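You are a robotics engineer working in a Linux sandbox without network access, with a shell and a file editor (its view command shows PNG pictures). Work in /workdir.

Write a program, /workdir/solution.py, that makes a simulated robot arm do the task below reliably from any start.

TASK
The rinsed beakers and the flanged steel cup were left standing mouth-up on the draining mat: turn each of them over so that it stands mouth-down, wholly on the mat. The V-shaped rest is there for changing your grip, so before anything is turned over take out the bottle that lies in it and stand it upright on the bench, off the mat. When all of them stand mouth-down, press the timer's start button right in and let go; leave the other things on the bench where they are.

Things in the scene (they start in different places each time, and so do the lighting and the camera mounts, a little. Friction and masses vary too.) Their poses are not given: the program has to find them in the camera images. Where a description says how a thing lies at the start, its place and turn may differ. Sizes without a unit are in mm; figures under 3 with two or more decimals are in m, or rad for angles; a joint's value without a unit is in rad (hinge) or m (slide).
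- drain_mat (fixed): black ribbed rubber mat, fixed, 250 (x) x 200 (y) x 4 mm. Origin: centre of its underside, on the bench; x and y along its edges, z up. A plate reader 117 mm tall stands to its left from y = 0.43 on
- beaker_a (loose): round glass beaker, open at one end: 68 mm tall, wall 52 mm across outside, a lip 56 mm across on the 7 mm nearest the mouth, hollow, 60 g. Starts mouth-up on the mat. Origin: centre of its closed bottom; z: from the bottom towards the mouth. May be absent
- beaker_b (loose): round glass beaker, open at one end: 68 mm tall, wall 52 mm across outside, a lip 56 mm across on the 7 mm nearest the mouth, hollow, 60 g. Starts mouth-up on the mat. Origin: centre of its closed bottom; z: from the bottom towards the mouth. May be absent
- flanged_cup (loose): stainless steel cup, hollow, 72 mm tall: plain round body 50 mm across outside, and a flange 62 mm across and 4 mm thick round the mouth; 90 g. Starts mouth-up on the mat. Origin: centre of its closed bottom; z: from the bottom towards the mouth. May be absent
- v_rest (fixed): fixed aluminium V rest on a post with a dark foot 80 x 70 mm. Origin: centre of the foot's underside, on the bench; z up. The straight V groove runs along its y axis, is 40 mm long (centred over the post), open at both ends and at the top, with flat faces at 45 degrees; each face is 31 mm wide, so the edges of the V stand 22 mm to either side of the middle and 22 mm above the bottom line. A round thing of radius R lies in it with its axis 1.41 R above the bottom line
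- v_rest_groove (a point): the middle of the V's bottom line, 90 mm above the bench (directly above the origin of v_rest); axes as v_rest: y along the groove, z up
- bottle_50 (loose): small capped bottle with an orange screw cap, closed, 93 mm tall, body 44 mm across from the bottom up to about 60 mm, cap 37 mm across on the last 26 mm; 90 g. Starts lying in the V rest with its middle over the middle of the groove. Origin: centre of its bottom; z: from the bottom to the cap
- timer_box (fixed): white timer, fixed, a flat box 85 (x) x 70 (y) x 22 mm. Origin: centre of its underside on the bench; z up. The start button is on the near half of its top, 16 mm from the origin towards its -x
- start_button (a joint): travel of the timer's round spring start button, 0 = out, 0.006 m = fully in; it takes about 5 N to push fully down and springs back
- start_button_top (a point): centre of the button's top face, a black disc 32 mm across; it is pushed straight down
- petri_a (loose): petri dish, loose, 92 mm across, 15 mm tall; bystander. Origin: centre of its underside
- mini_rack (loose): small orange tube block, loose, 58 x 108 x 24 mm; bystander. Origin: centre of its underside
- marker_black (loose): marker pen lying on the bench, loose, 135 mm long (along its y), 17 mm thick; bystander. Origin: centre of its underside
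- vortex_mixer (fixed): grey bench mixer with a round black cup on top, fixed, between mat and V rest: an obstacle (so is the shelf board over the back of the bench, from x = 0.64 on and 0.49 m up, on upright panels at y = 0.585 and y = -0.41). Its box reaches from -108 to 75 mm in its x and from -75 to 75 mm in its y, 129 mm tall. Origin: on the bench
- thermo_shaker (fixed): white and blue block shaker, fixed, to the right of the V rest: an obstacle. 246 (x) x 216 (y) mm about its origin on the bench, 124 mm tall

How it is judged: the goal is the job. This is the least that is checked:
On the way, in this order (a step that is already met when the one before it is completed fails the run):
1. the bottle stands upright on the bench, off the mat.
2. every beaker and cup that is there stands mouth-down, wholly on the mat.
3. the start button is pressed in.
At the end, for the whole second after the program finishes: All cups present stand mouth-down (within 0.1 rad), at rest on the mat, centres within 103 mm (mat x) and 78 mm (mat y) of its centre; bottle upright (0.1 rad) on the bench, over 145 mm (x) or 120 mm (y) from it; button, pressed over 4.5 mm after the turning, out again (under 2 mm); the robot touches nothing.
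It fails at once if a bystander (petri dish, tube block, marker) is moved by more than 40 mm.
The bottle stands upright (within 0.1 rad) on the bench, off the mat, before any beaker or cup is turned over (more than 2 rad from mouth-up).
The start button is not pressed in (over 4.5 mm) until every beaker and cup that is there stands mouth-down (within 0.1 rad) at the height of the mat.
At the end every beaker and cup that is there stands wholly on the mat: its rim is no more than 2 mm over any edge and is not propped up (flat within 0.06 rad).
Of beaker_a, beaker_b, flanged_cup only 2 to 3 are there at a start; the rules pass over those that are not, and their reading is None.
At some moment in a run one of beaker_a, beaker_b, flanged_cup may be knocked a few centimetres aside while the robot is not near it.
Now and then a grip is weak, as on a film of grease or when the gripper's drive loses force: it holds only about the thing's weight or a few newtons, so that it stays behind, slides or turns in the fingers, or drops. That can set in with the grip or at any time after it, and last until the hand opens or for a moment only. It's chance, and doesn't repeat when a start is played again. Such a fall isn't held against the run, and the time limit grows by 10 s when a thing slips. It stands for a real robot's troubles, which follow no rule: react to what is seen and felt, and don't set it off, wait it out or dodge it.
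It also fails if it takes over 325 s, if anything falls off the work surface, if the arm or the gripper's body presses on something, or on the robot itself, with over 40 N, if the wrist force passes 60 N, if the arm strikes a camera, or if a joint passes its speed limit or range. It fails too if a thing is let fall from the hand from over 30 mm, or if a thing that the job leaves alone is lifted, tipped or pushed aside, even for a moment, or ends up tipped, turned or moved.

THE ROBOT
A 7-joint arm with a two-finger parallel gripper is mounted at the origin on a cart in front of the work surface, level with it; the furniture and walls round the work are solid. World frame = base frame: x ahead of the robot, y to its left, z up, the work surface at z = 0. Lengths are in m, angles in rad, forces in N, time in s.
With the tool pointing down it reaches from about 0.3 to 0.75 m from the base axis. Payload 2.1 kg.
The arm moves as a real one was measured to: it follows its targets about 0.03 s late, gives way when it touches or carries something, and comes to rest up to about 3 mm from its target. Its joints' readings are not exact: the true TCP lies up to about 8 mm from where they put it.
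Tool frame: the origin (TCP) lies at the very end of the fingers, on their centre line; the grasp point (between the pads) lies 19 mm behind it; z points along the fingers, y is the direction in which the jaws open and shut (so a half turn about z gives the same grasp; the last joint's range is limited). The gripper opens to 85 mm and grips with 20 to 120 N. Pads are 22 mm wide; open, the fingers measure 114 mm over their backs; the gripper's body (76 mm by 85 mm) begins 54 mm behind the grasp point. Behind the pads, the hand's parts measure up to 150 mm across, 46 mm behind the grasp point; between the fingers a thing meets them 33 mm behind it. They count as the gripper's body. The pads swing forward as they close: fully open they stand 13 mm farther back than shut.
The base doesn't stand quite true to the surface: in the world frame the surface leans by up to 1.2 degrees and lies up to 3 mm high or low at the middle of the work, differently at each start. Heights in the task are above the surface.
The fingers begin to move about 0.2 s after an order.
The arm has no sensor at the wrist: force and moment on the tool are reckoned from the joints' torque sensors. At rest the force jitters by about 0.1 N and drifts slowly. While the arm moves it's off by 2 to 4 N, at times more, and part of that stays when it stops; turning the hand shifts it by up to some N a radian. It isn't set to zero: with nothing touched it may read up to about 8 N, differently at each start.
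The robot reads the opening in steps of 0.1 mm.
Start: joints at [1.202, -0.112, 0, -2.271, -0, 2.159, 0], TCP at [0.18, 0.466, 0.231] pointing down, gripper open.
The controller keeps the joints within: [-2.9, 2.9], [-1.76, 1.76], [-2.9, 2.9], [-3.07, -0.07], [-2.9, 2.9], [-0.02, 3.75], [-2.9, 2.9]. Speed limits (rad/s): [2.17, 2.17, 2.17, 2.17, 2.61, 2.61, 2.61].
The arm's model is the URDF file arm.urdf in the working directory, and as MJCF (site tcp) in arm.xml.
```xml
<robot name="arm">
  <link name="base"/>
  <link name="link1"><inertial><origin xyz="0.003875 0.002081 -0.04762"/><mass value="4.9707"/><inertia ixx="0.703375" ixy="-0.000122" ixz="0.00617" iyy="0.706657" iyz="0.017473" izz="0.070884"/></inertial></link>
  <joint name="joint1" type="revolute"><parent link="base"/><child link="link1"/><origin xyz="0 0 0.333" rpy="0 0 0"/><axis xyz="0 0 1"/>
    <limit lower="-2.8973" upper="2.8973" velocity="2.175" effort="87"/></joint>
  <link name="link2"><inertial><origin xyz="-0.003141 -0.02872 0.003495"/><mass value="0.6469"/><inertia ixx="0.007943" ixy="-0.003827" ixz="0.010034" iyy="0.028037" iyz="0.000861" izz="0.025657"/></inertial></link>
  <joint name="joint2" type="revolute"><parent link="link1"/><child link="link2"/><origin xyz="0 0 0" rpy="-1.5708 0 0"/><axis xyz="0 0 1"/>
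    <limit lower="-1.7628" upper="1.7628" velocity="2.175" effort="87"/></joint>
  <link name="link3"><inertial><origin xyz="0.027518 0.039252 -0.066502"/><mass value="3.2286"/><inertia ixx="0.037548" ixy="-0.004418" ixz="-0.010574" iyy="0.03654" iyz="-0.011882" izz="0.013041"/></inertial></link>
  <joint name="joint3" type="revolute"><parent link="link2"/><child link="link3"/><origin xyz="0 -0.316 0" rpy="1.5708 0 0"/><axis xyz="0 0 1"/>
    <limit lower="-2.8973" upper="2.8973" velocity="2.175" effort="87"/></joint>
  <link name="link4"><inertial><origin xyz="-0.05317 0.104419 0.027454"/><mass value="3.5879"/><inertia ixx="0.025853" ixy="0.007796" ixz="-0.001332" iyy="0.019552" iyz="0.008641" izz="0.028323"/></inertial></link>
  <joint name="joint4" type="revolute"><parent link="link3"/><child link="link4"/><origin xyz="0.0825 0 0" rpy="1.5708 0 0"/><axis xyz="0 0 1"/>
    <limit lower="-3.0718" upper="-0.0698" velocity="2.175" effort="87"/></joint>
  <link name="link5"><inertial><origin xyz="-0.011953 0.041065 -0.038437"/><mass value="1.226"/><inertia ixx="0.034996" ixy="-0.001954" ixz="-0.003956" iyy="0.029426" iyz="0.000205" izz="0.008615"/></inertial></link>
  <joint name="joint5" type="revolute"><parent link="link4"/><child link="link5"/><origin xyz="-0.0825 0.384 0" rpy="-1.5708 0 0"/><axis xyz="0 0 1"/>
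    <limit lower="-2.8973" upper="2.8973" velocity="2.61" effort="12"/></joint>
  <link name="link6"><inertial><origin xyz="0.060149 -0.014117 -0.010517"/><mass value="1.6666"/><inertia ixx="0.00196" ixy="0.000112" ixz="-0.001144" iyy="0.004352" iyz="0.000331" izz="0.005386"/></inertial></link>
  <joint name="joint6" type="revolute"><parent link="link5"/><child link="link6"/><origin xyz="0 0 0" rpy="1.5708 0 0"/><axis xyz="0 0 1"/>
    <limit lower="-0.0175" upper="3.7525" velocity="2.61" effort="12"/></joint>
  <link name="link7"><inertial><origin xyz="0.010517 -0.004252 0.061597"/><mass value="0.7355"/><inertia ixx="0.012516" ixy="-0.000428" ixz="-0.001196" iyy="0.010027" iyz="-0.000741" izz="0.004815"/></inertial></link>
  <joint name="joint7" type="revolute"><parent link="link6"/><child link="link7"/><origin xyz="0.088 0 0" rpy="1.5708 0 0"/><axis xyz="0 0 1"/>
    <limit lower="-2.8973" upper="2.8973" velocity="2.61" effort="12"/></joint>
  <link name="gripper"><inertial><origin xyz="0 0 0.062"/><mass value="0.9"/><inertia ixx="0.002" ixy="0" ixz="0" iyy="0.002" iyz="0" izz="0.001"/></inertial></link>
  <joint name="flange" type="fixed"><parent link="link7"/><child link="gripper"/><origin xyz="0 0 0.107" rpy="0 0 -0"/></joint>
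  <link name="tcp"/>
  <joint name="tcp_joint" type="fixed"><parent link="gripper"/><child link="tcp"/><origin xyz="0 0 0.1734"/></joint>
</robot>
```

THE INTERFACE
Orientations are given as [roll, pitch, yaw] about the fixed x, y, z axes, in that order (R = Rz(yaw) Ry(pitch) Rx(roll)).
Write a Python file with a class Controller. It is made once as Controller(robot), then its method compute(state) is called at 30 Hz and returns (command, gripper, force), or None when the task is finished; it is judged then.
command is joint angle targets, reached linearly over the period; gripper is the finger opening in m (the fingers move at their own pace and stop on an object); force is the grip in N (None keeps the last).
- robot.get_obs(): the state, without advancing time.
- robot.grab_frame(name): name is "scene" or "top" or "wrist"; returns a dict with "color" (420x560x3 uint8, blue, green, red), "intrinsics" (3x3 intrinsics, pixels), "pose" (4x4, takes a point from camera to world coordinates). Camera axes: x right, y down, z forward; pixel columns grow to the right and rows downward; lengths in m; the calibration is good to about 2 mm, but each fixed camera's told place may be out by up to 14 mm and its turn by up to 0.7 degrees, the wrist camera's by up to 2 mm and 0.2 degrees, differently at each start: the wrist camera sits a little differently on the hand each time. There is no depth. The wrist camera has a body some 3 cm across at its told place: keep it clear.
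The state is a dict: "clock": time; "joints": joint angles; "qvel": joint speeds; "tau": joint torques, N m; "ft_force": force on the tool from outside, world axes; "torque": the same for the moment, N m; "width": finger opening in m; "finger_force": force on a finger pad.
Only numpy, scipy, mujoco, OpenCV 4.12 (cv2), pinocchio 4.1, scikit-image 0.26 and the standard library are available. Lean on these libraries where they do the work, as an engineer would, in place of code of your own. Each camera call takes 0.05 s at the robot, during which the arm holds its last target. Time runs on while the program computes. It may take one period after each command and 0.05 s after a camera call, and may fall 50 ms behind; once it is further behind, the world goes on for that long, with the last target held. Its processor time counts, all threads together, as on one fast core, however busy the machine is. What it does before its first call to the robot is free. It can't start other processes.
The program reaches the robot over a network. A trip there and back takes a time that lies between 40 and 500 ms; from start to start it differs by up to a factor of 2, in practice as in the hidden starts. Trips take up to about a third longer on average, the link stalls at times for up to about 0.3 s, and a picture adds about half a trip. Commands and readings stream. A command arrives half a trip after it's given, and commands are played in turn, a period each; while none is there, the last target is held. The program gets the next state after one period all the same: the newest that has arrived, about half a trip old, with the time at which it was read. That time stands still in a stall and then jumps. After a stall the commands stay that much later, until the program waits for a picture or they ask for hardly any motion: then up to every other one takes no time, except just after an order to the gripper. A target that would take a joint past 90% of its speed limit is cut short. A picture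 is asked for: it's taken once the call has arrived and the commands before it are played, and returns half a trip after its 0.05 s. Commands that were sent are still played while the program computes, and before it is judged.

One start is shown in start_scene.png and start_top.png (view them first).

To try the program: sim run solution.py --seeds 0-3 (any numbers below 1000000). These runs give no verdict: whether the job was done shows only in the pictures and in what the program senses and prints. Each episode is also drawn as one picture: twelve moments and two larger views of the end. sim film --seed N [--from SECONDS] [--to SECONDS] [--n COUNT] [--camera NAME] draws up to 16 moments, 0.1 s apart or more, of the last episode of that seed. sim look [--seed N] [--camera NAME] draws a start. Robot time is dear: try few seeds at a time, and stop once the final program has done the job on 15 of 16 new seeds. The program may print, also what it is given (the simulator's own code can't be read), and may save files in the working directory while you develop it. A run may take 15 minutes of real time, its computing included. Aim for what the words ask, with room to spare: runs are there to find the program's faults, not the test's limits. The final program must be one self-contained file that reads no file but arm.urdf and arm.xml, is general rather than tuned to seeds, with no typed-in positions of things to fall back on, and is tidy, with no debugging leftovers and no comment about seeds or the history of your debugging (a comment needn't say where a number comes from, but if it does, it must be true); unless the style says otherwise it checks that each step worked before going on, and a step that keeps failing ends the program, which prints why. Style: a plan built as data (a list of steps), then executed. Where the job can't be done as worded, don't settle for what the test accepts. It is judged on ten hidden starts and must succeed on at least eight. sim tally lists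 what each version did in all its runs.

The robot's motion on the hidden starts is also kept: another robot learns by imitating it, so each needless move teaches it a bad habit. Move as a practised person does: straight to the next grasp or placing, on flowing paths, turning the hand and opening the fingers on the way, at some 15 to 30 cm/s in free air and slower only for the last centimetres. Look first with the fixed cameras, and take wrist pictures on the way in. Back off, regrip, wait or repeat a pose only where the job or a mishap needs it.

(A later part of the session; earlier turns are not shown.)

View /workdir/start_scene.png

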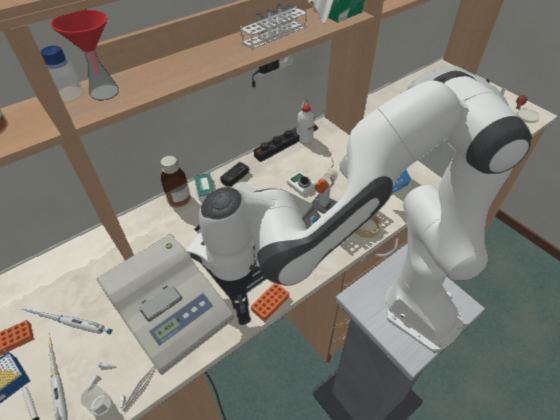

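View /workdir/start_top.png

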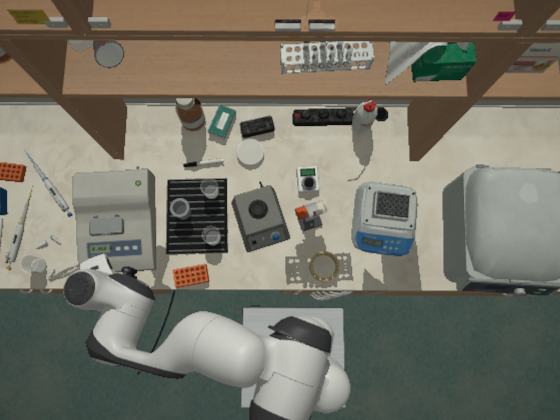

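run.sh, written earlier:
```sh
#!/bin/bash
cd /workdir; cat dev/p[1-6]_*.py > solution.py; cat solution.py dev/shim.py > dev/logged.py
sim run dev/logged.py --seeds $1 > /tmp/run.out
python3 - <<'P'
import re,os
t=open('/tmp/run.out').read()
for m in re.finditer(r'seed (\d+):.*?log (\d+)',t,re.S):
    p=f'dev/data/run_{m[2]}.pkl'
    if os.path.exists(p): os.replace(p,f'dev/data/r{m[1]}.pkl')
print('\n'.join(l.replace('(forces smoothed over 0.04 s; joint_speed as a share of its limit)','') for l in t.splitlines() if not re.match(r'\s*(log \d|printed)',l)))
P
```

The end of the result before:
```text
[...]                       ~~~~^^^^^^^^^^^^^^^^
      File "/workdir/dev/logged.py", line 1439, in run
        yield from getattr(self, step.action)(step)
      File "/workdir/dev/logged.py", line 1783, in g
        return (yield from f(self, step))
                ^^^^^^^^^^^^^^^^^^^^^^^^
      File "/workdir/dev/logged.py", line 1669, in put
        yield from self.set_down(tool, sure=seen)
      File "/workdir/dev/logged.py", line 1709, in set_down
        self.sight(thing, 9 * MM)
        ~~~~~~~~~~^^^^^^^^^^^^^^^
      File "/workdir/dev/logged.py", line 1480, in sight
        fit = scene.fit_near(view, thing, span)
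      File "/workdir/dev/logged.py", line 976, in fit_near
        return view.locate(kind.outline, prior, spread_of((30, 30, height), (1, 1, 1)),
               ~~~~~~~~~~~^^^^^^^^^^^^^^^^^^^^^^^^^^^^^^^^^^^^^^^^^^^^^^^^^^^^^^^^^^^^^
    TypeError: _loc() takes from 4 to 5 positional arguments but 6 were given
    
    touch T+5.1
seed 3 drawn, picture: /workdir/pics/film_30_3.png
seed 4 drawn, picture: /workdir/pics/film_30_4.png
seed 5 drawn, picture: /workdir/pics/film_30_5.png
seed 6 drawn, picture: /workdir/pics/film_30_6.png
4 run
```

```bash
cd /workdir && cat dev/shim.py && cat dev/run.sh && wc -l dev/p*.py
```

```bash
cd /workdir && cat dev/p1_base.py dev/p2_fit.py
```

```bash
cd /workdir && cat dev/p3_things.py
```

```bash
cd /workdir && cat dev/p4_arm.py
```

```bash
cd /workdir && cat dev/p5_plan.py
```

```bash
cd /workdir && cat dev/p6_ctl.py
```

```text

# ---- development logging ----
import pickle as _pk, time as _tm
_LOG = dict(ticks=[], frames=[], fits=[], notes=[])
_locate = View.locate
def _loc(self, outline, prior, spread, search=(), **k):
    t = _tm.process_time(); fit = _locate(self, outline, prior, spread, search, **k)
    names = {id(v): n for n, v in globals().items() if n.endswith(('_OUTLINE', '_BORDER'))}
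    names.update({id(k_.outline): n for n, k_ in globals().items() if isinstance(k_, Kind)})
    _LOG['fits'].append(dict(frame=len(_LOG['frames']) - 1, name=names.get(id(outline), names.get(id(getattr(outline, 'parts', [[0]])[0][0]), '?')), prior=prior if id(outline) in names else prior @ outline.parts[0][1], spread=spread, search=search, kw=k, pose=fit.pose if id(outline) in names else fit.pose @ outline.parts[0][1], score=fit.score, cam=self.pose, open=np.packbits(self.open), cpu=_tm.process_time() - t))
    return fit
View.locate = _loc
_print = print
def print(*a):
    _LOG['notes'].append((_LOG['ticks'][-1][0]['clock'] if _LOG['ticks'] else 0, ' '.join(map(str, a))))
    _print('%.1f' % _LOG['notes'][-1][0], *a)
np.set_printoptions(precision=1, suppress=True)
class _Robot:
    def __init__(s, r): s.r = r
    def get_obs(s): return s.r.get_obs()
    def grab_frame(s, n):
        f = s.r.grab_frame(n); _LOG['frames'].append((n, f, s.r.get_obs(), _LOG.get('step'))); return f
_Real = Controller
def _wrap(name):
    f = getattr(_Real, name)
    def g(self, step):
        _LOG['step'] = str(step); _LOG['notes'].append((self.state['clock'], '> ' + str(step)))
        return (yield from f(self, step))
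    setattr(_Real, name, g)
for _n in ('pick', 'put', 'press', 'find'):
    if hasattr(_Real, _n): _wrap(_n)
_TOUCH = []
_lower = _Real.lower
def _lw(self, tool, *a):
    r = yield from _lower(self, tool, *a); _TOUCH.append('%s%+.1f' % ('T' if r else 'n', (self.tool[2, 3] - tool[2, 3]) * 1e3)); return r
_Real.lower = _lw
class Controller(_Real):
    def __init__(s, robot): super().__init__(_Robot(robot))
    def compute(s, state):
        try: out = super().compute(state)
        except Exception:
            import traceback; _print(traceback.format_exc()); out = None
        if out is None:
            key = abs(hash(tuple(_LOG['frames'][1][1]['pose'].ravel().round(4)))) % 100000
            _pk.dump(_LOG, open('dev/data/run_%d.pkl' % key, 'wb')); _print('touch', *_TOUCH); _print('log', key)
        else: _LOG['ticks'].append((state, out[0], out[1]))
        return out
#!/bin/bash
cd /workdir; cat dev/p[1-6]_*.py > solution.py; cat solution.py dev/shim.py > dev/logged.py
sim run dev/logged.py --seeds $1 > /tmp/run.out
python3 - <<'P'
import re,os
t=open('/tmp/run.out').read()
for m in re.finditer(r'seed (\d+):.*?log (\d+)',t,re.S):
    p=f'dev/data/run_{m[2]}.pkl'
    if os.path.exists(p): os.replace(p,f'dev/data/r{m[1]}.pkl')
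print('\n'.join(l.replace('(forces smoothed over 0.04 s; joint_speed as a share of its limit)','') for l in t.splitlines() if not re.match(r'\s*(log \d|printed)',l)))
P
   101 dev/p1_base.py
   218 dev/p2_fit.py
   282 dev/p3_things.py
   266 dev/p4_arm.py
   471 dev/p5_plan.py
   417 dev/p6_ctl.py
    18 dev/probe0.py
    43 dev/probe1.py
     8 dev/probe2.py
   981 dev/probe3.py
  2805 total
```

```text
"""Turns the cups on the draining mat mouth-down by way of the V rest, then starts the timer.

Things are first found in the top camera's picture, and then located by fitting their known
outlines to a wrist picture taken on the way in. The job is a list of steps (Controller.make_plan);
each step is carried out, checked, and repeated from what is seen if it did not work.
Lengths are in m, angles in rad, forces in N, times in s.
"""
import itertools
import math
from collections import Counter
from dataclasses import dataclass, field

import cv2
import mujoco
import numpy as np
from scipy import ndimage
from scipy.interpolate import BSpline
from scipy.spatial.transform import Rotation

cv2.setNumThreads(1)

PERIOD = 1 / 30
MM = 1e-3
DEG = np.pi / 180
UP = np.array([0.0, 0.0, 1.0])


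class StepFailed(Exception):
    """A step did not work; the message says why."""


# ---------------------------------------------------------------------------------------------
# Poses (4 x 4 matrices)
# ---------------------------------------------------------------------------------------------

def unit(v):
    return v / np.maximum(np.linalg.norm(v, axis=-1, keepdims=True), 1e-9)


def cross(a, b):
    """The cross product of two single vectors; far quicker than numpy's."""
    return np.array([a[1] * b[2] - a[2] * b[1], a[2] * b[0] - a[0] * b[2], a[0] * b[1] - a[1] * b[0]], float)


def heading(azimuth):
    return np.array([np.cos(azimuth), np.sin(azimuth), 0.0])


def azimuth_of(v):
    return np.arctan2(v[1], v[0])


def angle_between(a, b):
    return np.arccos(np.clip(unit(a) @ unit(b), -1, 1))


def make_pose(position=(0, 0, 0), turn=(0, 0, 0)):
    pose = np.eye(4)
    pose[:3, :3] = cv2.Rodrigues(np.array(turn, float))[0]
    pose[:3, 3] = position
    return pose


def pose_from_axes(position, z, y):
    """The pose with the given z axis whose y axis is as near to y as can be."""
    x, z = unit(cross(y, z)), unit(np.asarray(z))
    pose = np.eye(4)
    pose[:3, 0], pose[:3, 1], pose[:3, 2], pose[:3, 3] = x, cross(z, x), z, position
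    return pose


def shifted(pose, offset):
    moved = pose.copy()
    moved[:3, 3] += offset
    return moved


def follow(tool, before, after):
    """The tool pose moved along with a round thing that has gone from one pose to another."""
    swing = unit(cross(before[:3, 2], after[:3, 2])) * angle_between(before[:3, 2], after[:3, 2])
    return make_pose(after[:3, 3], swing) @ make_pose(-before[:3, 3]) @ tool


def apply(pose, points):
    return np.asarray(points) @ pose[:3, :3].T + pose[:3, 3]


def turn_of(matrix):
    return cv2.Rodrigues(np.ascontiguousarray(matrix[:3, :3]))[0].ravel()


def offset_of(pose, reference):
    """Three shifts and three turns, in the reference's axes, that lead from it to the pose."""
    axes = reference[:3, :3].T
    return np.concatenate([axes @ (pose[:3, 3] - reference[:3, 3]), turn_of(axes @ pose[:3, :3])])


def spread_of(shifts, turns):
    """The covariance of a pose from its uncertainty along (mm) and about (degrees) its axes."""
    return np.diag(np.concatenate([np.array(shifts) * MM, np.array(turns) * DEG]) ** 2)


# ---------------------------------------------------------------------------------------------
# Outline models, and fitting them to a picture
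# ---------------------------------------------------------------------------------------------

class RoundOutline:
    """The edges of a round thing whose origin is the middle of its axis.

    rings: (height, radius, halves) in mm, heights counted from the bottom. `halves` says what shows:
    N and F are the ring's near and far half seen from above it, n and f the same seen from below.
    walls: (from height, to height, radius) of cylinders whose silhouettes show.
    """

    def __init__(self, length, rings, walls, per_ring=28, wall_step=5 * MM):
        angles = (np.arange(per_ring) + 0.5) * 2 * np.pi / per_ring
        rows = [(h * MM, r * MM, a, 0) for h, r, _ in rings for a in angles]
        shown = [s for _, _, s in rings for _ in angles]
        for low, high, r in walls:
            for h, side in itertools.product(np.arange(low * MM, high * MM, wall_step), (-1, 1)):
                rows.append((h, r * MM, 0, side))
                shown.append("NFnf")
        height, self.radius, self.angle, self.side = np.array(rows, np.float32).T
        self.height = height - np.float32(length / 2)
        self.shown = np.array([[half in halves for half in "NFnf"] for halves in shown])

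    def edges(self, poses, eye):
        """Points, tangents and visibility for each of the poses, seen from eye."""
        centre, axis = poses[:, None, :3, 3], poses[:, None, :3, 2]
        along = ((eye - centre) * axis).sum(-1)
        across = eye - centre - along[..., None] * axis
        near = unit(across)
        sideways = np.cross(axis, near)
        limb = np.minimum(self.radius / (np.linalg.norm(across, axis=-1) + 1e-6), 1)
        wall = self.side != 0
        cos = np.where(wall, limb, np.cos(self.angle))
        sin = np.where(wall, self.side * np.sqrt(1 - limb ** 2), np.sin(self.angle))
        basis = np.concatenate([near, sideways, axis], 1)
        height = np.broadcast_to(self.height, cos.shape)
        points = centre + np.stack([self.radius * cos, self.radius * sin, height], -1) @ basis
        tangents = np.stack([-sin * ~wall, cos * ~wall, np.broadcast_to(wall, cos.shape)], -1) @ basis
        seen = self.shown[np.arange(len(self.shown)), 2 * (along < self.height) + (cos < limb)]
        return points, tangents, seen


class StraightOutline:
    """Straight edges (start, end, normal, normal) in mm, each seen when one of the two faces that
    meet in it is turned to the camera."""

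    def __init__(self, lines, step=4):
        rows = []
        for start, end, *normals in (np.array(line, float) for line in lines):
            count = max(2, round(np.linalg.norm(end - start) / step))
            rows += [((start + (end - start) * (i + 0.5) / count) * MM, unit(end - start), *normals)
                     for i in range(count)]
        self.points, self.tangents, *self.normals = np.array(rows, np.float32).transpose(1, 0, 2)

    def edges(self, poses, eye):
        turns = poses[:, :3, :3].transpose(0, 2, 1)
        local_eye = (eye - poses[:, None, :3, 3]) @ poses[:, :3, :3]
        facing = [((local_eye - self.points) * n).sum(-1) > 0 for n in self.normals]
        return self.points @ turns + poses[:, None, :3, 3], self.tangents @ turns, facing[0] | facing[1]


class JoinedOutline:
    """Several outlines, each at its own pose, that move as one."""

    def __init__(self, *parts):
        self.parts = [(outline, pose.astype(np.float32)) for outline, pose in parts]

    def edges(self, poses, eye):
        found = [outline.edges(poses @ pose, eye) for outline, pose in self.parts]
        return tuple(np.concatenate(arrays, 1) for arrays in zip(*found))


def slab_lines(length, width, low, high, corner=0):
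    """The top and bottom edges of an upright box, without its rounded corners."""
    lines = []
    for normal, reach, span in (((1, 0), length, width), ((-1, 0), length, width),
                                ((0, 1), width, length), ((0, -1), width, length)):
        out = np.array([*normal, 0.0])
        run = np.cross(UP, out) * (span / 2 - corner)
        for height, face in ((high, UP), (low, out)):
            middle = out * reach / 2 + UP * height
            lines.append((middle - run, middle + run, out, face))
    return lines


@dataclass
class Fit:
    pose: np.ndarray
    score: float = 0.0              # share of the outline that lies on an edge of the picture
    information: np.ndarray = None  # what the edges alone say of the pose's six offsets: their inverse covariance
    pull: np.ndarray = None         # and that matrix times the offset which they ask for


class View:
    """One camera picture, with its edges."""

    FAINT = 1.6     # grey levels a pixel at which a slope counts as half an edge

    def __init__(self, frame):
        self.color = frame["color"]
        self.told_pose = np.array(frame["pose"], float)
        self.intrinsics = np.array(frame["intrinsics"], float)
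        self.joints = None      # for a wrist picture, the joints' readings
        self.place(self.told_pose)
        # Squaring the values makes the noise alike in dark and bright parts.
        linear = self.color.astype(np.float32) ** 2 / 255
        dx = cv2.Sobel(linear, -1, 1, 0, scale=1 / 8)
        dy = cv2.Sobel(linear, -1, 0, 1, scale=1 / 8)
        mean = np.full((1, 3), 1 / 3, np.float32)
        xx, yy, xy = (cv2.transform(a * b, mean) for a, b in ((dx, dx), (dy, dy), (dx, dy)))
        self.tensor = cv2.merge([xx - yy, 2 * xy, xx + yy])
        # Edge direction as a doubled angle, of length near 1 on any clear edge.
        self.direction = self.tensor[..., :2] / (self.tensor[..., 2:] + self.FAINT ** 2)
        self.open = np.zeros(self.color.shape[:2], np.uint8)
        self.open[2:-2, 2:-2] = 1

    def place(self, pose):
        self.pose, self.eye = pose, pose[:3, 3].astype(np.float32)
        self.matrix = (self.intrinsics @ pose[:3, :3].T).astype(np.float32)

    def project(self, points):
        image = (points - self.eye) @ self.matrix.T
        return image[..., :2] / np.maximum(image[..., 2:], 1e-3)

    def on_plane(self, pixel, height):
        """The point at the given height that is seen at the pixel."""
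        ray = np.linalg.solve(self.matrix, [*pixel, 1.0])
        return self.eye + ray * (height - self.eye[2]) / ray[2]

    def hide(self, points):
        """Leaves the convex hull of the points out of all fits."""
        hull = cv2.convexHull(np.clip(self.project(points), -3000, 3000).astype(np.int32))
        cv2.fillConvexPoly(self.open, hull, 0)
        self.direction[self.open == 0] = 0

    def trace(self, outline, poses):
        """The outline in the picture: points, pixels, their index, normals, and which are seen."""
        points, tangents, seen = outline.edges(poses.astype(np.float32), self.eye)
        pixels = self.project(points)
        run = tangents @ self.matrix.T
        du, dv = (run[..., i] - pixels[..., i] * run[..., 2] for i in (0, 1))
        normals = np.stack([-dv, du], -1) / (np.hypot(du, dv)[..., None] + 1e-9)
        rows, columns = self.open.shape
        index = (np.clip(pixels[..., 1] + 0.5, 0, rows - 1).astype(int) * columns
                 + np.clip(pixels[..., 0] + 0.5, 0, columns - 1).astype(int))
        return points, pixels, index, normals, seen, seen & (self.open.ravel()[index] > 0)

    def scores(self, outline, poses, blur):
        """How well the outline lies along the picture's edges, for many poses at once."""
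        direction = cv2.GaussianBlur(self.direction, (0, 0), blur).reshape(-1, 2)
        result = []
        for start in range(0, len(poses), 128):
            _, _, index, normals, facing, seen = self.trace(outline, poses[start:start + 128])
            nx, ny, found = normals[..., 0], normals[..., 1], direction.take(index, axis=0)
            match = found[..., 0] * (nx * nx - ny * ny) + found[..., 1] * 2 * nx * ny
            result.append((match * seen).sum(1) / np.sqrt((seen.sum(1) + 10.0) * facing.sum(1)))
        return np.concatenate(result)

    def nearest_edges(self, pixels, normals, reach):
        """Distance along each normal to the best edge within reach, and that edge's quality."""
        steps = np.arange(-reach - 1, reach + 1.1, 0.5, dtype=np.float32)
        where = (pixels[:, None] + steps[:, None] * normals[:, None]).astype(np.float32)
        tensor = cv2.remap(self.tensor, where, None, cv2.INTER_CUBIC)
        nx, ny = normals[:, :1], normals[:, 1:]
        aligned = tensor[..., 0] * (nx * nx - ny * ny) + tensor[..., 1] * 2 * nx * ny
        quality = np.clip(aligned / (np.abs(tensor[..., 2]) + self.FAINT ** 2), 0, 1)[:, 1:-1] ** 3
        before, here, after = aligned[:, :-2], aligned[:, 1:-1], aligned[:, 2:]
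        quality *= (here >= before) & (here > after)
        best = np.argmax(quality * np.exp(-(steps[1:-1] / reach) ** 2), 1)
        pick = np.arange(len(best)), best
        bend = np.minimum(before[pick] - 2 * here[pick] + after[pick], -1e-6)
        return steps[best + 1] + np.clip(0.25 * (before[pick] - after[pick]) / bend, -0.5, 0.5), quality[pick]

    def refine(self, outline, pose, prior, spread, reaches):
        """Pulls the pose onto the edges. spread: the covariance of its offset from the prior."""
        axes, stiffness = prior[:3, :3], np.linalg.inv(spread)
        for reach in reaches:
            points, pixels, _, normals, facing, seen = (a[0] for a in self.trace(outline, pose[None]))
            if seen.sum() < 12:
                return Fit(pose)
            points, pixels, normals = points[seen], pixels[seen], normals[seen]
            miss, quality = self.nearest_edges(pixels, normals, reach)
            depth = (points - self.eye) @ self.matrix[2]
            slope = (normals @ self.matrix[:2]
                     - (normals * pixels).sum(1)[:, None] * self.matrix[2]) / depth[:, None]
            jacobian = np.hstack([slope @ axes, np.cross(points - pose[:3, 3], slope) @ axes])
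            off = offset_of(pose, prior)
            step = np.zeros(6)
            for _ in range(3):
                weight = 0.25 * quality / (1 + ((miss - jacobian @ step) / (0.4 * reach)) ** 2)
                weighted = jacobian.T * weight
                step = np.linalg.solve(weighted @ jacobian + stiffness, weighted @ miss - stiffness @ off)
            moved = make_pose(pose[:3, 3] + axes @ step[:3], axes @ step[3:])
            moved[:3, :3] = moved[:3, :3] @ pose[:3, :3]
            pose = moved
        left = miss - jacobian @ step
        score = (quality * np.exp(-(left / 1.2) ** 2)).sum() / np.sqrt((seen.sum() + 10.0) * facing.sum())
        return Fit(pose, float(score), weighted @ jacobian, weighted @ left)

    def locate(self, outline, prior, spread, search=(), blur=2.0, tries=5):
        """The best fit near the prior. search: (offset's index, range either way, step) to scan first."""
        ranges = [np.zeros(1)] * 6
        for dimension, span, step in search:
            ranges[dimension] = np.arange(-round(span / step), round(span / step) + 1) * step
        grid = np.stack(np.meshgrid(*ranges, indexing="ij"), -1)
        offsets = grid.reshape(-1, 6)
        poses = np.tile(np.eye(4), (len(offsets), 1, 1))
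        poses[:, :3, :3] = Rotation.from_rotvec(offsets[:, 3:]).as_matrix()
        poses[:, :3, 3] = offsets[:, :3]
        poses = prior @ poses
        scores = self.scores(outline, poses, blur).reshape(grid.shape[:-1])
        peaks = np.flatnonzero(scores >= ndimage.maximum_filter(scores, 3, mode="nearest"))
        best = peaks[np.argsort(-scores.ravel()[peaks])[:tries]]
        reaches = (2.2 * blur, 1.6 * blur, 3, 2, 2, 1.5)
        return max((self.refine(outline, poses[i], prior, spread, reaches) for i in best), key=lambda fit: fit.score)
```

```text

# ---------------------------------------------------------------------------------------------
# The things of the task
# ---------------------------------------------------------------------------------------------

@dataclass(frozen=True)
class Kind:
    """A kind of round, loose thing."""
    name: str
    length: float
    radius: float       # of its wall, as the fingers and the V meet it
    rim_radius: float   # the widest
    top_grip: tuple     # height above the bottom and radius of what is gripped from the mouth's or cap's side
    middle: float       # height that goes over the middle of the V
    outline: RoundOutline


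BEAKER = Kind("beaker", 68 * MM, 24.5 * MM, 28 * MM, (64.5 * MM, 27 * MM), 32 * MM, RoundOutline(
    68 * MM, [(67.6, 28, "NFnf"), (66.5, 26.2, "N"), (63.2, 24.3, "F"), (63.8, 25.5, "n"), (3, 23.7, "NF"),
              (1.8, 25, "Nf"), (0.2, 23.5, "nf")], [(5, 60, 25.5), (6, 60, 23.9)]))
# The steel cup's body looks 50 mm wide, but measures about 60 mm in the fingers and in the V.
STEEL_CUP = Kind("steel cup", 72 * MM, 30 * MM, 31 * MM, (69 * MM, 30 * MM), 36 * MM, RoundOutline(
    72 * MM, [(72, 31, "NFn"), (72, 22, "NF"), (68, 31, "Nn"), (0, 25, "Nnf")], [(2, 66, 25)]))
BOTTLE = Kind("bottle", 93 * MM, 21.5 * MM, 22 * MM, (79 * MM, 18 * MM), 46.5 * MM, RoundOutline(
    93 * MM, [(92.5, 17.8, "NFn"), (67.3, 18.3, "Nn"), (62, 19.7, "Nn"), (3, 19.5, "NFnf")],
    [(69, 92, 18.5), (6, 56, 22)]))

MAT_SIZE = np.array([250, 200, 4]) * MM
MAT_BORDER = StraightOutline(slab_lines(250, 200, 0, 4), step=9)
MAT_RIBS = StraightOutline([((23 * rib + side, -88, 4.3), (23 * rib + side, 88, 4.3), UP, UP)
                            for rib in range(-5, 6) for side in (-2, 2)], step=35)
MAT_OUTLINE = JoinedOutline((MAT_BORDER, np.eye(4)), (MAT_RIBS, np.eye(4)))

GROOVE_HEIGHT = 90 * MM
FOOT_LINES = slab_lines(80, 70, 0, 8, corner=3)
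GROOVE_LINES = [line for s in (-1, 1) for line in (
    ((22 * s, -20, 112), (22 * s, 20, 112), (-s, 0, 1), (s, 0, 1)),
    ((24.1 * s, -20, 109.9), (24.1 * s, 20, 109.9), (s, 0, -1), (s, 0, 1)),
    *(((0, y, 90), (22 * s, y, 112), (-s, 0, 1), (-s, 0, 1)) for y in (-20, 20)),
    *(((12 * s, y, 97.8), (24.1 * s, y, 109.9), (0, y, 0), (0, y, 0)) for y in (-20, 20)))]
REST_OUTLINE = JoinedOutline((StraightOutline(FOOT_LINES, step=6), np.eye(4)),
                             (StraightOutline(GROOVE_LINES, step=3), np.eye(4)))

BUTTON_TOP = np.array([-16, 0, 44]) * MM
BUTTON_TRAVEL = 6 * MM
TIMER_OUTLINE = JoinedOutline(
    (StraightOutline(slab_lines(84.5, 69.5, 18, 18, corner=6), step=8), np.eye(4)),
    (StraightOutline(slab_lines(26.5, 51, 23, 23) + slab_lines(18.4, 42.6, 23, 23)), make_pose((22.8 * MM, 0, 0))),
    (RoundOutline(0, [(42, 15.6, "F"), (32.6, 16, "N"), (32.4, 23.6, "NF"), (22, 24, "N")], []),
     make_pose((-16 * MM, 0, 0))))
MIXER_OUTLINE = JoinedOutline(
    (StraightOutline(slab_lines(136, 122, 88, 88, corner=6), step=8), np.eye(4)),
    (RoundOutline(0, [(90, 31, "NF")], []), np.eye(4)))
SHAKER_OUTLINE = JoinedOutline(
    (StraightOutline(slab_lines(74, 98, 124, 124), step=8), make_pose((35 * MM, 0, 0))),
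    (StraightOutline([((-58, -90, 75), (-58, 90, 75), UP, UP), ((-110, -60, 35), (-110, 60, 35), UP, UP)],
                     step=8), np.eye(4)))


def in_groove(kind, sense):
    """The pose, in the V rest's frame, of a thing lying in it with its top towards sense * y."""
    centre = (0, sense * (kind.length / 2 - kind.middle), GROOVE_HEIGHT + kind.radius * np.sqrt(2))
    return pose_from_axes(centre, (0, sense, 0), (1, 0, 0))


FULL_REST_OUTLINE = JoinedOutline((StraightOutline(FOOT_LINES), np.eye(4)),
                                  (BOTTLE.outline, in_groove(BOTTLE, 1)))


@dataclass(eq=False)
class Thing:
    """A loose thing. Its pose has the origin in the middle of its axis and z towards mouth or cap."""
    kind: Kind
    pose: np.ndarray
    place: str      # "mat", "bench", "rest", "hand" or "lost"
    home: np.ndarray = field(default_factory=lambda: np.zeros(3))   # where it stood, in the mat's frame
    as_found: bool = True       # not yet touched

    @property
    def position(self):
        return self.pose[:3, 3]

    @property
    def axis(self):
        return self.pose[:3, 2]


# ---------------------------------------------------------------------------------------------
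# Finding things in the top camera's picture
# ---------------------------------------------------------------------------------------------

REACH = (0.27, 0.74)
FLAT = spread_of((30, 30, 0.1), (0.05, 0.05, 15))     # of a thing on a known plane


class BenchMap:
    """The top picture redrawn on the bench's plane, over the part that the arm can reach."""

    CELL = 2.5 * MM

    def __init__(self, view):
        self.view = view
        self.x, self.y = np.meshgrid(np.arange(0.15, 0.80, self.CELL), np.arange(-0.55, 0.55, self.CELL),
                                     indexing="ij")
        self.points = np.stack([self.x, self.y, 0 * self.x], -1)
        self.color = cv2.remap(view.color, view.project(self.points).astype(np.float32), None, cv2.INTER_LINEAR)
        self.grey = cv2.cvtColor(self.color, cv2.COLOR_BGR2GRAY).astype(np.float32)
        self.hue, self.saturation, _ = cv2.split(cv2.cvtColor(self.color, cv2.COLOR_BGR2HSV))
        distance = np.hypot(self.x, self.y)
        self.reachable = (distance > REACH[0]) & (distance < REACH[1]) & (self.x > 0.25)
        greys = self.grey[self.reachable]
        self.bench_color = np.median(self.color[self.reachable][greys > np.median(greys)], axis=0)

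    def cell(self, point):
        index = np.round((np.asarray(point)[..., :2] - self.points[0, 0, :2]) / self.CELL).astype(int)
        return tuple(np.moveaxis(np.clip(index, 0, np.array(self.x.shape) - 1), -1, 0))

    def patches(self, hues, areas, height):
        """Centres, taken at the given height, of the patches of that hue and area (in square mm)."""
        mask = (self.hue >= hues[0]) & (self.hue <= hues[1]) & (self.saturation > 75) & (self.grey > 25)
        mask = cv2.morphologyEx(mask.astype(np.uint8), cv2.MORPH_CLOSE, np.ones((3, 3), np.uint8))
        _, _, stats, centres = cv2.connectedComponentsWithStats(mask)
        cells = [(round(row), round(column)) for (column, row), area in zip(centres[1:], stats[1:, 4])
                 if areas[0] < area * (self.CELL / MM) ** 2 < areas[1]]
        return [self.view.on_plane(self.view.project(self.points[cell]), height)
                for cell in cells if self.reachable[cell]]

    def find_marked(self, name, outline, mark, hues, areas):
        """The pose of a thing on the bench that has a coloured mark at the point `mark` of its frame."""
        mark = np.array(mark) * MM
        nudges = np.array(list(itertools.product((-4 * MM, 0, 4 * MM), repeat=2)))
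        turns = np.array([make_pose(turn=UP * yaw) for yaw in np.arange(0, 360, 5) * DEG])
        fits = []
        for centre in self.patches(hues, areas, mark[2]):
            poses = np.repeat(turns, len(nudges), 0)
            poses[:, :3, 3] = centre - poses[:, :3, :3] @ mark
            poses[:, :2, 3] += np.tile(nudges, (len(turns), 1))
            pose = poses[np.argmax(self.view.scores(outline, poses, 0.8))]
            fits.append(self.view.refine(outline, pose, pose, FLAT, (2, 2, 1.5, 1.5)))
        if not fits:
            raise StepFailed(f"the {name} is not to be seen")
        return max(fits, key=lambda fit: fit.score).pose

    def find_mat(self):
        darkness = cv2.blur(self.grey, tuple(np.round(MAT_SIZE[1::-1] / self.CELL).astype(int)))
        cell = np.unravel_index(np.argmin(np.where(self.reachable, darkness, np.inf)), darkness.shape)
        fit = self.view.locate(MAT_BORDER, make_pose(self.points[cell]), FLAT, blur=1.0,
                               search=[(0, 12 * MM, 4 * MM), (1, 12 * MM, 4 * MM), (5, 15 * DEG, 2.5 * DEG)])
        if fit.score < 0.3:
            raise StepFailed("the mat is not to be seen")
        return fit.pose

    def spots_on_mat(self, mat):
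        """The map's points at which things stand on the mat: what is bright when the ribs are taken out."""
        local = np.abs(apply(np.linalg.inv(mat), self.points))
        inside = (local[..., 0] < MAT_SIZE[0] / 2 - 4 * MM) & (local[..., 1] < MAT_SIZE[1] / 2 - 4 * MM)
        plain = cv2.morphologyEx(self.grey, cv2.MORPH_OPEN, np.ones((5, 5), np.uint8))
        bright = (inside & (plain > np.median(plain[inside]) + 0.08 * self.bench_color.mean()))
        cover = cv2.GaussianBlur(bright.astype(np.float32), (0, 0), 15 * MM / self.CELL)
        peaks = (cover > 0.42) & (cover >= ndimage.maximum_filter(cover, round(60 * MM / self.CELL)))
        return self.points[peaks]

    def changes(self, earlier):
        """The points at which this map differs from an earlier one, as a thing the size of a cup would make it."""
        now, then = (cv2.GaussianBlur(m.color.astype(np.float32), (0, 0), 0.8) ** 2 / 255 for m in (self, earlier))
        exposure = np.median(now[self.reachable] / (then[self.reachable] + 0.1), axis=0)
        differs = np.abs(now - then * exposure).max(-1) > 5
        cover = cv2.GaussianBlur(differs.astype(np.float32), (0, 0), 16 * MM / self.CELL)
        peaks = (cover > 0.15) & (cover >= ndimage.maximum_filter(cover, round(60 * MM / self.CELL)))
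        return self.points[peaks & (self.x > 0.19)]

    def free_room(self):
        """For each cell, the distance to anything that does not look like bare bench."""
        smooth = cv2.GaussianBlur(self.color.astype(np.float32), (0, 0), 0.8)
        level = self.bench_color.mean()
        odd = np.abs(smooth - self.bench_color).max(-1) > 0.17 * level
        edge = cv2.morphologyEx(self.grey, cv2.MORPH_GRADIENT, np.ones((3, 3), np.uint8)) > 0.05 * level
        return cv2.distanceTransform((~(odd | edge)).astype(np.uint8), cv2.DIST_L2, 5) * self.CELL


def standing_pose(kind, point, support, mouth_up=True):
    """The pose of a thing that stands under the point on the x-y plane of the pose `support`."""
    local = apply(np.linalg.inv(support), point)
    return support @ make_pose((*local[:2], kind.length / 2), (0 if mouth_up else np.pi, 0, 0))


def mat_top(mat):
    return mat @ make_pose(UP * MAT_SIZE[2])


def find_cups(bench_map, mat):
    cups = []
    for point in bench_map.spots_on_mat(mat):
        spot = bench_map.view.on_plane(bench_map.view.project(point), 25 * MM)
        fits = {kind: bench_map.view.locate(kind.outline, standing_pose(kind, spot, mat_top(mat)), FLAT,
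                                            [(0, 8 * MM, 2 * MM), (1, 8 * MM, 2 * MM)], blur=0.5, tries=1)
                for kind in (BEAKER, STEEL_CUP)}
        kind = max(fits, key=lambda k: fits[k].score)
        cups.append(Thing(kind, fits[kind].pose, "mat", apply(np.linalg.inv(mat), fits[kind].pose[:3, 3])))
    return cups


def find_fixtures(bench_map):
    orange, green, blue = (3, 16), (52, 76), (95, 115)
    return {
        "mat": bench_map.find_mat(),
        "rest": bench_map.find_marked("bottle", FULL_REST_OUTLINE, (0, 31, 128), orange, (600, 2600)),
        "timer": bench_map.find_marked("timer", TIMER_OUTLINE, (21, 0, 23), green, (400, 1500)),
        "mixer": bench_map.find_marked("mixer", MIXER_OUTLINE, (-95, -28, 52), blue, (120, 900)),
        "shaker": bench_map.find_marked("shaker", SHAKER_OUTLINE, (-85, 0, 55), blue, (4000, 16000)),
    }


# ---------------------------------------------------------------------------------------------
# Calibration from the pictures that are taken anyway
# ---------------------------------------------------------------------------------------------

class Calibration:
    """A Kalman filter over the errors of the joints' readings and of the cameras' told poses, the
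    bench's height and lean, and the places of the fixed things that the hand works at."""

    FIXTURES = ("mat", "rest", "timer")
    MIDDLE = np.array([0.45, 0.1, 0.0])     # about which the bench is taken to lean
    MODEL_ERROR = spread_of((0.7, 0.7, 0.9), (0.25, 0.25, 0.2))     # of an outline fitted to one picture

    def __init__(self, arm, first_guess):
        self.arm, self.first_guess = arm, first_guess
        sigma = np.concatenate([[0.005] * 4, [0.008] * 3,                       # joints
                                [1.1 * MM] * 3, [0.12 * DEG] * 3,               # wrist camera
                                [8 * MM] * 3, [0.4 * DEG] * 3,                  # top camera
                                [2 * MM, 0.6 * DEG, 0.6 * DEG],                 # bench
                                [40 * MM, 40 * MM, 5 * DEG] * len(self.FIXTURES)])
        self.errors, self.covariance = np.zeros(len(sigma)), np.diag(sigma ** 2)
        self.drift = np.diag((0.04 * sigma * (np.arange(len(sigma)) < 7)) ** 2)

    def bench(self, errors):
        return make_pose(self.MIDDLE + UP * errors[19], (*errors[20:22], 0)) @ make_pose(-self.MIDDLE)

    def fixture(self, name, errors):
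        x, y, yaw = errors[22:].reshape(-1, 3)[self.FIXTURES.index(name)]
        return self.bench(errors) @ self.first_guess[name] @ make_pose((x, y, 0), UP * yaw)

    def hand_error(self, joints, errors):
        """What takes a pose on the hand from where the readings put it to where it is."""
        return self.arm.forward(joints + errors[:7]) @ np.linalg.inv(self.arm.forward(joints))

    def camera(self, view, errors):
        if view.joints is None:
            return view.told_pose @ make_pose(errors[13:16], errors[16:19])
        return self.hand_error(view.joints, errors) @ view.told_pose @ make_pose(errors[7:10], errors[10:13])

    def in_camera(self, view, name, errors):
        return np.linalg.inv(self.camera(view, errors)) @ self.fixture(name, errors)

    def jacobian(self, view, name):
        here, step = self.in_camera(view, name, self.errors), 1e-4
        return np.array([offset_of(self.in_camera(view, name, self.errors + step * e), here) / step
                         for e in np.eye(len(self.errors))]).T

    def observe(self, view, name, outline):
        """Fits a fixture in the picture, as far round its expected pose as that is uncertain, and
        learns from the fit if it is good. Returns whether it was."""
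        view.place(self.camera(view, self.errors))
        expected, jacobian = self.fixture(name, self.errors), self.jacobian(view, name)
        spread = jacobian @ self.covariance @ jacobian.T + self.MODEL_ERROR
        spans = 2.6 * np.sqrt(np.diag(spread)) + 2 * MM
        if view.joints is None:
            fit = view.refine(outline, expected, expected, spread, (2, 1.5, 1.5))
        else:
            fit = view.locate(outline, expected, spread, blur=2.5,
                              search=[(0, spans[0], 2.5 * MM), (1, spans[1], 2.5 * MM), (2, 0.6 * spans[2], 5 * MM)])
        if fit.score < 0.22:
            return False
        soften = np.linalg.inv(np.eye(6) + fit.information @ self.MODEL_ERROR)
        information, pull = soften @ fit.information, soften @ fit.pull
        self.covariance = np.linalg.inv(np.linalg.inv(self.covariance) + jacobian.T @ information @ jacobian)
        self.errors = self.errors + self.covariance @ jacobian.T @ (pull - information @ offset_of(expected, fit.pose))
        self.covariance = self.covariance + self.drift
        self.arm.offsets = self.errors[:7]
        view.place(self.camera(view, self.errors))
        return True
```

```text

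# ---------------------------------------------------------------------------------------------
# The arm: kinematics, clearances and paths
# ---------------------------------------------------------------------------------------------

OPEN = 85 * MM
PAD_HALF_WIDTH = 11 * MM
WRIST_LENGTH = 0.28     # from the TCP back to the wrist's joints
WRIST_CAMERA = np.array([-75, -3, -142]) * MM   # in the tool frame
JOINT_LOW = np.array([-2.8, -1.65, -2.8, -3.0, -2.8, 0.8, -2.86])
JOINT_HIGH = np.array([2.8, 1.65, 2.8, -0.4, 2.8, 3.68, 2.86])
JOINT_SPEED = 0.68 * np.array([2.17, 2.17, 2.17, 2.17, 2.61, 2.61, 2.61])
FAR = 40 * MM       # clearances are measured up to this
ROOMY = 22 * MM     # the clearance kept on the way


def pad_setback(width):
    """How far the ends of the pads stand behind the TCP; each hangs on a link 57.5 mm long."""
    return 57.2 * MM - np.sqrt((57.5 * MM) ** 2 - (width / 2 - 5.7 * MM) ** 2)


def finger_corners(width):
    """Corners, in the tool frame, of boxes round the fingers and round their links."""
    inner, tip = width / 2 / MM, -pad_setback(width) / MM
    boxes = [((-12, 12), (inner - 1, inner + 9), (tip - 38, tip + 1)),
             ((-14, 14), (inner + 4, inner + 19), (tip - 45, tip - 14)),
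             ((-20, 20), (inner, inner + 33), (tip - 70, tip - 38))]
    return [np.array(list(itertools.product(*box))) * (MM, side * MM, MM) for box in boxes for side in (-1, 1)]


class Arm:
    """A MuJoCo model of the arm, with simple solids round its links, its hand and the obstacles."""

    LINKS = [("link4", (0, 0, -0.06, 0, 0, 0.06), 0.065),
             ("link5", (0, 0, -0.36, 0, 0, -0.22), 0.062),
             ("link5", (0, 0.03, -0.2, 0, 0.085, -0.08), 0.045),
             ("link5", (0, 0.085, 0, 0, 0, 0), 0.056),
             ("link6", (0.088, -0.03, 0, 0.088, 0.04, 0), 0.05),
             ("link7", (0, 0, 0.08, 0.04, 0.04, 0.08), 0.034)]
    # Bars across the fingers. name: distance behind the TCP, radius, how far each end passes the opening
    BARS = {"tips": (0.014, 0.013, 0.013), "fingers": (0.038, 0.014, 0.018),
            "knuckles": (0.066, 0.02, 0.035), "links": (0.1, 0.024, 0.034)}
    # name: centre and half sizes in the thing's frame
    BOXES = {"bench": ((0.7, 0, -0.05), (0.5, 1.5, 0.05)),
             "low things": ((0.7, 0, 0), (0.5, 1.5, 0.026)),
             "reader": ((0.45, 0.58, 0.0585), (0.2, 0.15, 0.0585)),
             "shelf": ((0.84, 0, 0.69), (0.2, 1.0, 0.2)),
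             "left panel": ((0.84, 0.585, 0.3), (0.2, 0.015, 0.3)),
             "right panel": ((0.84, -0.41, 0.3), (0.2, 0.015, 0.3)),
             "under shelf": ((0.93, 0, 0.11), (0.2, 1.0, 0.11)),
             "mixer": ((-0.0165, 0, 0.049), (0.0915, 0.075, 0.049)),
             "shaker": ((0, 0, 0.062), (0.123, 0.108, 0.062)),
             "timer": ((0, 0, 0.022), (0.0425, 0.035, 0.022)),
             "rest": ((0, 0, 0.056), (0.025, 0.02, 0.056))}
    THINGS = 4

    def __init__(self):
        spec = mujoco.MjSpec.from_file("arm.xml")
        box, cylinder, capsule = (getattr(mujoco.mjtGeom, "mjGEOM_" + s) for s in ("BOX", "CYLINDER", "CAPSULE"))
        moving, standing = dict(contype=1, conaffinity=0), dict(contype=0, conaffinity=1, margin=FAR)
        for link, ends, radius in self.LINKS:
            spec.body(link).add_geom(type=capsule, fromto=ends, size=(radius, 0, 0), **moving)
        for ends in ((0, 0, -0.33, 0, 0, 0), (0, -0.06, 0, 0, 0.06, 0)):    # the column and the shoulder
            spec.body("link1").add_geom(type=capsule, fromto=ends, size=(0.075, 0, 0), **standing)
        hand, load = (spec.worldbody.add_body(name=name) for name in ("hand", "load"))
        for name, (behind, radius, _) in self.BARS.items():
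            hand.add_geom(name=name, type=capsule, fromto=(0, -0.07, -behind, 0, 0.07, -behind),
                          size=(radius, 0, 0), **moving)
        hand.add_geom(type=cylinder, pos=(0, 0, -0.15), size=(0.04, 0.075, 0), **moving)
        hand.add_geom(type=capsule, fromto=(*WRIST_CAMERA, -0.03, 0, -0.16), size=(0.021, 0, 0), **moving)
        load.add_geom(name="load", type=cylinder, size=(0.031, 0.047, 0), **moving)
        hand.add_freejoint()
        load.add_freejoint()
        for name, (centre, size) in self.BOXES.items():
            spec.worldbody.add_body(name=name, mocap=True).add_geom(
                name=name, type=box, pos=centre, size=size, **standing)
        spec.body("mixer").add_geom(type=cylinder, pos=(0, 0, 0.1), size=(0.032, 0.029, 0), **standing)
        for i in range(self.THINGS):
            spec.worldbody.add_body(name=f"thing {i}", mocap=True).add_geom(
                name=f"thing {i}", type=cylinder, size=(0.031, 0.047, 0), **standing)
        self.model = spec.compile()
        self.data = mujoco.MjData(self.model)
        self.bare = mujoco.MjModel.from_xml_path("arm.xml")
        self.bare_data = mujoco.MjData(self.bare)
        self.offsets = np.zeros(7)      # true joint angles less their readings
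        self.load = self.excused = None

    def tool_pose(self, joints):
        """The tool's pose for these readings of the joints."""
        return self.forward(joints + self.offsets)

    def forward(self, joints):
        self.bare_data.qpos[:] = joints
        mujoco.mj_kinematics(self.bare, self.bare_data)
        pose = np.eye(4)
        pose[:3, :3], pose[:3, 3] = self.bare_data.site_xmat[0].reshape(3, 3), self.bare_data.site_xpos[0]
        return pose

    @staticmethod
    def rough_joints(tool):
        """An elbow-up posture near the one that reaches the tool pose."""
        x, y, z = tool[:3, 3] - WRIST_LENGTH * tool[:3, 2]
        swing, stretch = math.atan2(y, x), math.hypot(x, y) - 0.45
        pitch, elbow = 2.25 - 1.3 * stretch + 2.2 * (0.42 - z), -2.35 + 3 * stretch
        cs, ss, cp, sp = math.cos(swing), math.sin(swing), math.cos(pitch), math.sin(pitch)
        # Seen from the forearm, the wrist's three joints are the tool's z-y-z Euler angles.
        r = np.array([[cp * cs, cp * ss, -sp], [-ss, cs, 0], [sp * cs, sp * ss, cp]]) @ tool[:3, :3]
        return np.array([swing, pitch + elbow, 0, elbow, math.atan2(r[1, 2], r[0, 2]),
                         math.acos(min(1, -r[2, 2])), math.atan2(-r[2, 1], r[2, 0])])

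    def solve(self, tool, start=None):
        """Joints that reach the tool pose, or None. Without `start` the elbow is kept up."""
        posture = self.rough_joints(tool) if start is None else np.array(start)
        joints, jacobian = np.clip(posture, JOINT_LOW, JOINT_HIGH), np.zeros((6, 7))
        for count in range(25):
            pose = self.tool_pose(joints)
            error = np.concatenate([tool[:3, 3] - pose[:3, 3], turn_of(tool[:3, :3] @ pose[:3, :3].T)])
            if np.abs(error).max() < 1e-4:
                return joints
            mujoco.mj_comPos(self.bare, self.bare_data)
            mujoco.mj_jacSite(self.bare, self.bare_data, jacobian[:3], jacobian[3:], 0)
            # A joint near its limit moves less; while far from the pose, the posture is held on to.
            give = np.clip(np.minimum(joints - JOINT_LOW, JOINT_HIGH - joints) / 0.3, 0.03, 1)
            pull = 0.5 * give * (posture - joints) * (1, 0, 1, 0, 0, 0, 0) * (count < 4)
            scaled = jacobian * give
            step = pull + scaled.T @ np.linalg.solve(scaled @ jacobian.T + 1e-5 * np.eye(6), error - jacobian @ pull)
            joints = np.clip(joints + step / max(1, np.abs(step).max() / 0.6), JOINT_LOW, JOINT_HIGH)
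        return None

    def arrange(self, fixtures, things, opening=OPEN, load=None, touching=()):
        """Sets the scene for clearance(). load: (kind, pose in the tool frame) of what is held;
        touching: names of obstacles that the fingers and the load may come close to."""
        away = make_pose(-5 * UP)
        poses = {name: fixtures.get(name, fixtures["bench"]) for name in self.BOXES}
        for i, thing in itertools.zip_longest(range(self.THINGS), things):
            poses[f"thing {i}"] = thing.pose if thing else away
            if thing:
                self.model.geom(f"thing {i}").size[:2] = thing.kind.rim_radius, thing.kind.length / 2
        for name, pose in poses.items():
            index = self.model.body(name).mocapid[0]
            self.data.mocap_pos[index] = pose[:3, 3]
            mujoco.mju_mat2Quat(self.data.mocap_quat[index], pose[:3, :3].flatten())
        for name, (_, radius, beyond) in self.BARS.items():
            self.model.geom(name).size[1] = opening / 2 + beyond - radius
        self.load = load[1] if load else None
        if load:
            self.model.geom("load").size[:2] = load[0].rim_radius, load[0].length / 2
        self.excused = np.zeros((self.model.ngeom,) * 2, bool)
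        for pair in [*itertools.product(("tips", "load"), (*touching, "low things")), ("fingers", "low things")]:
            a, b = (self.model.geom(name).id for name in pair)
            self.excused[a, b] = self.excused[b, a] = True

    def clearance(self, tool=None, joints=None):
        """The least distance to an obstacle, of the whole arm or, without joints, of the hand alone."""
        tool = self.tool_pose(joints) if tool is None else tool
        self.data.qpos[:7] = 0 if joints is None else joints + self.offsets
        for at, pose in ((7, tool), (14, make_pose(5 * UP) if self.load is None else tool @ self.load)):
            self.data.qpos[at:at + 3] = pose[:3, 3]
            mujoco.mju_mat2Quat(self.data.qpos[at + 3:at + 7], pose[:3, :3].flatten())
        mujoco.mj_kinematics(self.model, self.data)
        mujoco.mj_collision(self.model, self.data)
        contact = self.data.contact
        return contact.dist[~self.excused[contact.geom[:, 0], contact.geom[:, 1]]].min(initial=FAR)

    def hides(self, joints, eye, point):
        """Whether the arm is in, or near, the line of sight from eye to point."""
        tool = self.tool_pose(joints)
        corners = np.vstack([self.bare_data.xpos[1:], tool[:3, 3] - 0.06 * tool[:3, 2]])
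        spine = np.linspace(corners[:-1], corners[1:], 6).reshape(-1, 3)
        return np.linalg.norm(np.cross(spine - eye, unit(point - eye)), axis=1).min() < 0.135

    def near_misses(self, joints, wanted):
        """(shortfall, its gradient by the joints) for each clearance that is less than wanted."""
        if self.clearance(joints=joints) >= wanted:
            return []
        mujoco.mj_comPos(self.bare, self.bare_data)
        found, jacobian = [], np.zeros((3, 7))
        for contact in self.data.contact:
            if contact.dist < wanted and not self.excused[contact.geom1, contact.geom2]:
                sign, geom = (-1, contact.geom1) if self.model.geom_contype[contact.geom1] else (1, contact.geom2)
                body = min(self.model.geom_bodyid[geom], self.bare.nbody - 1)
                mujoco.mj_jac(self.bare, self.bare_data, jacobian, None, contact.pos, body)
                found.append((wanted - contact.dist, sign * contact.frame[:3] @ jacobian))
        return found

    @staticmethod
    def blend(controls, count=49):
        """The matrix that makes of that many control points a smooth curve from the first to the last."""
        degree = min(3, controls - 1)
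        knots = np.r_[[0] * degree, np.linspace(0, 1, controls - degree + 1), [1] * degree]
        return BSpline(knots, np.eye(controls), degree)(np.linspace(0, 1, count))

    def curve(self, controls):
        return self.blend(len(controls)) @ np.array(controls)

    def through(self, start, tools):
        """Control points from start through nearby tool poses."""
        controls = [start]
        for tool in tools:
            controls.append(self.solve(tool, controls[-1]))
            if controls[-1] is None:
                raise StepFailed("a pose on the way is out of reach")
        return controls

    def arch(self, start, goal, rise):
        """Three control points between two postures, at least `rise` above the lower of them."""
        ends = [self.tool_pose(joints)[:3, 3] for joints in (start, goal)]
        vias = []
        for share in (0.12, 0.5, 0.88):
            joints = start + (goal - start) * share
            tool = self.tool_pose(joints)
            tool[:3, 3] = ends[0] + (ends[1] - ends[0]) * share
            tool[2, 3] = max(tool[2, 3], min(ends[0][2], ends[1][2]) + rise)
            solved = self.solve(tool, joints)
            vias.append(joints if solved is None else solved)
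        return vias

    def route(self, leaving, goal):
        """A curve that leaves along the given control points and goes clear of everything to the goal.
        The lowest arch that is nearly clear is taken, and then bent away from what it comes close to."""
        blend = self.blend(len(leaving) + 4)
        checked = blend[1::2][blend[1::2, :len(leaving) - 1].sum(1) < 0.1]
        vias = slice(len(leaving), -1)
        # Near its ends the curve cannot be clearer than they are.
        ends = [min(ROOMY, 0.8 * self.clearance(joints=joints)) for joints in (leaving[-1], goal)]
        wanted = np.interp(np.linspace(0, 1, len(checked)), (0.1, 0.35, 0.75, 0.92), (ends[0], ROOMY, ROOMY, ends[1]))
        arches = []
        for rise in np.array([0, 30, 60, 90, 120, 160]) * MM:
            controls = np.array([*leaving, *self.arch(leaving[-1], goal, rise), goal])
            lack = max(w - self.clearance(joints=joints) for w, joints in zip(wanted, checked @ controls))
            arches.append((max(lack, 0) + 0.1 * rise, controls))
            if lack < 5 * MM:
                break
        for _, controls in sorted(arches, key=lambda arch: arch[0])[:3]:
            for _ in range(12):
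                misses = [(lack, np.outer(weights[vias], gradient).ravel())
                          for weights, w in zip(checked, wanted) for lack, gradient in self.near_misses(weights @ controls, w)]
                if all(lack < 3 * MM for lack, _ in misses):
                    return blend @ controls
                lacks, gradients = (np.array(column) for column in zip(*misses))
                step = np.linalg.solve(gradients.T @ gradients + 0.004 * np.eye(21), gradients.T @ (lacks + 2 * MM))
                step /= max(1, np.abs(step).max() / 0.2)
                controls[vias] = np.clip(controls[vias] + step.reshape(3, 7), JOINT_LOW, JOINT_HIGH)
        raise StepFailed("no free way was found")

    def timed(self, path, slow_start=False, end_speed=None, slow_length=0.0):
        """The path as one joint target a period: brisk in free air, slow near the ends that touch."""
        poses = np.array([self.tool_pose(joints) for joints in path])
        lengths = np.linalg.norm(np.diff(poses[:, :3, 3], axis=0), axis=1)
        turns = np.array([np.linalg.norm(turn_of(a.T @ b)) for a, b in zip(poses[:-1, :3, :3], poses[1:, :3, :3])])
        gone = np.cumsum(lengths) - lengths / 2
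        speed = np.full(len(lengths), 0.28)
        if slow_start:
            speed = np.minimum(speed, 0.07 + 5 * gone)
        if end_speed:
            speed = np.minimum(speed, end_speed + 3.8 * np.maximum(0, lengths.sum() - gone - slow_length))
        spans = np.linalg.norm([lengths / speed, turns / 2.0, np.abs(np.diff(path, axis=0) / JOINT_SPEED).max(1)],
                               4, axis=0)
        times = np.r_[0, np.cumsum(spans + 1e-6)]
        ticks = np.linspace(0, times[-1], int(times[-1] / PERIOD) + 2)
        targets = np.column_stack([np.interp(ticks, times, joint) for joint in path.T])
        # Smoothing over some 0.4 s eases the start, the end and every change of speed.
        window = np.hanning(15 if times[-1] > 0.9 else 13)[1:-1]
        padded = np.pad(targets, ((len(window) // 2,) * 2, (0, 0)), mode="edge")
        return ndimage.convolve1d(padded, window / window.sum(), axis=0, mode="nearest")[1:]
```

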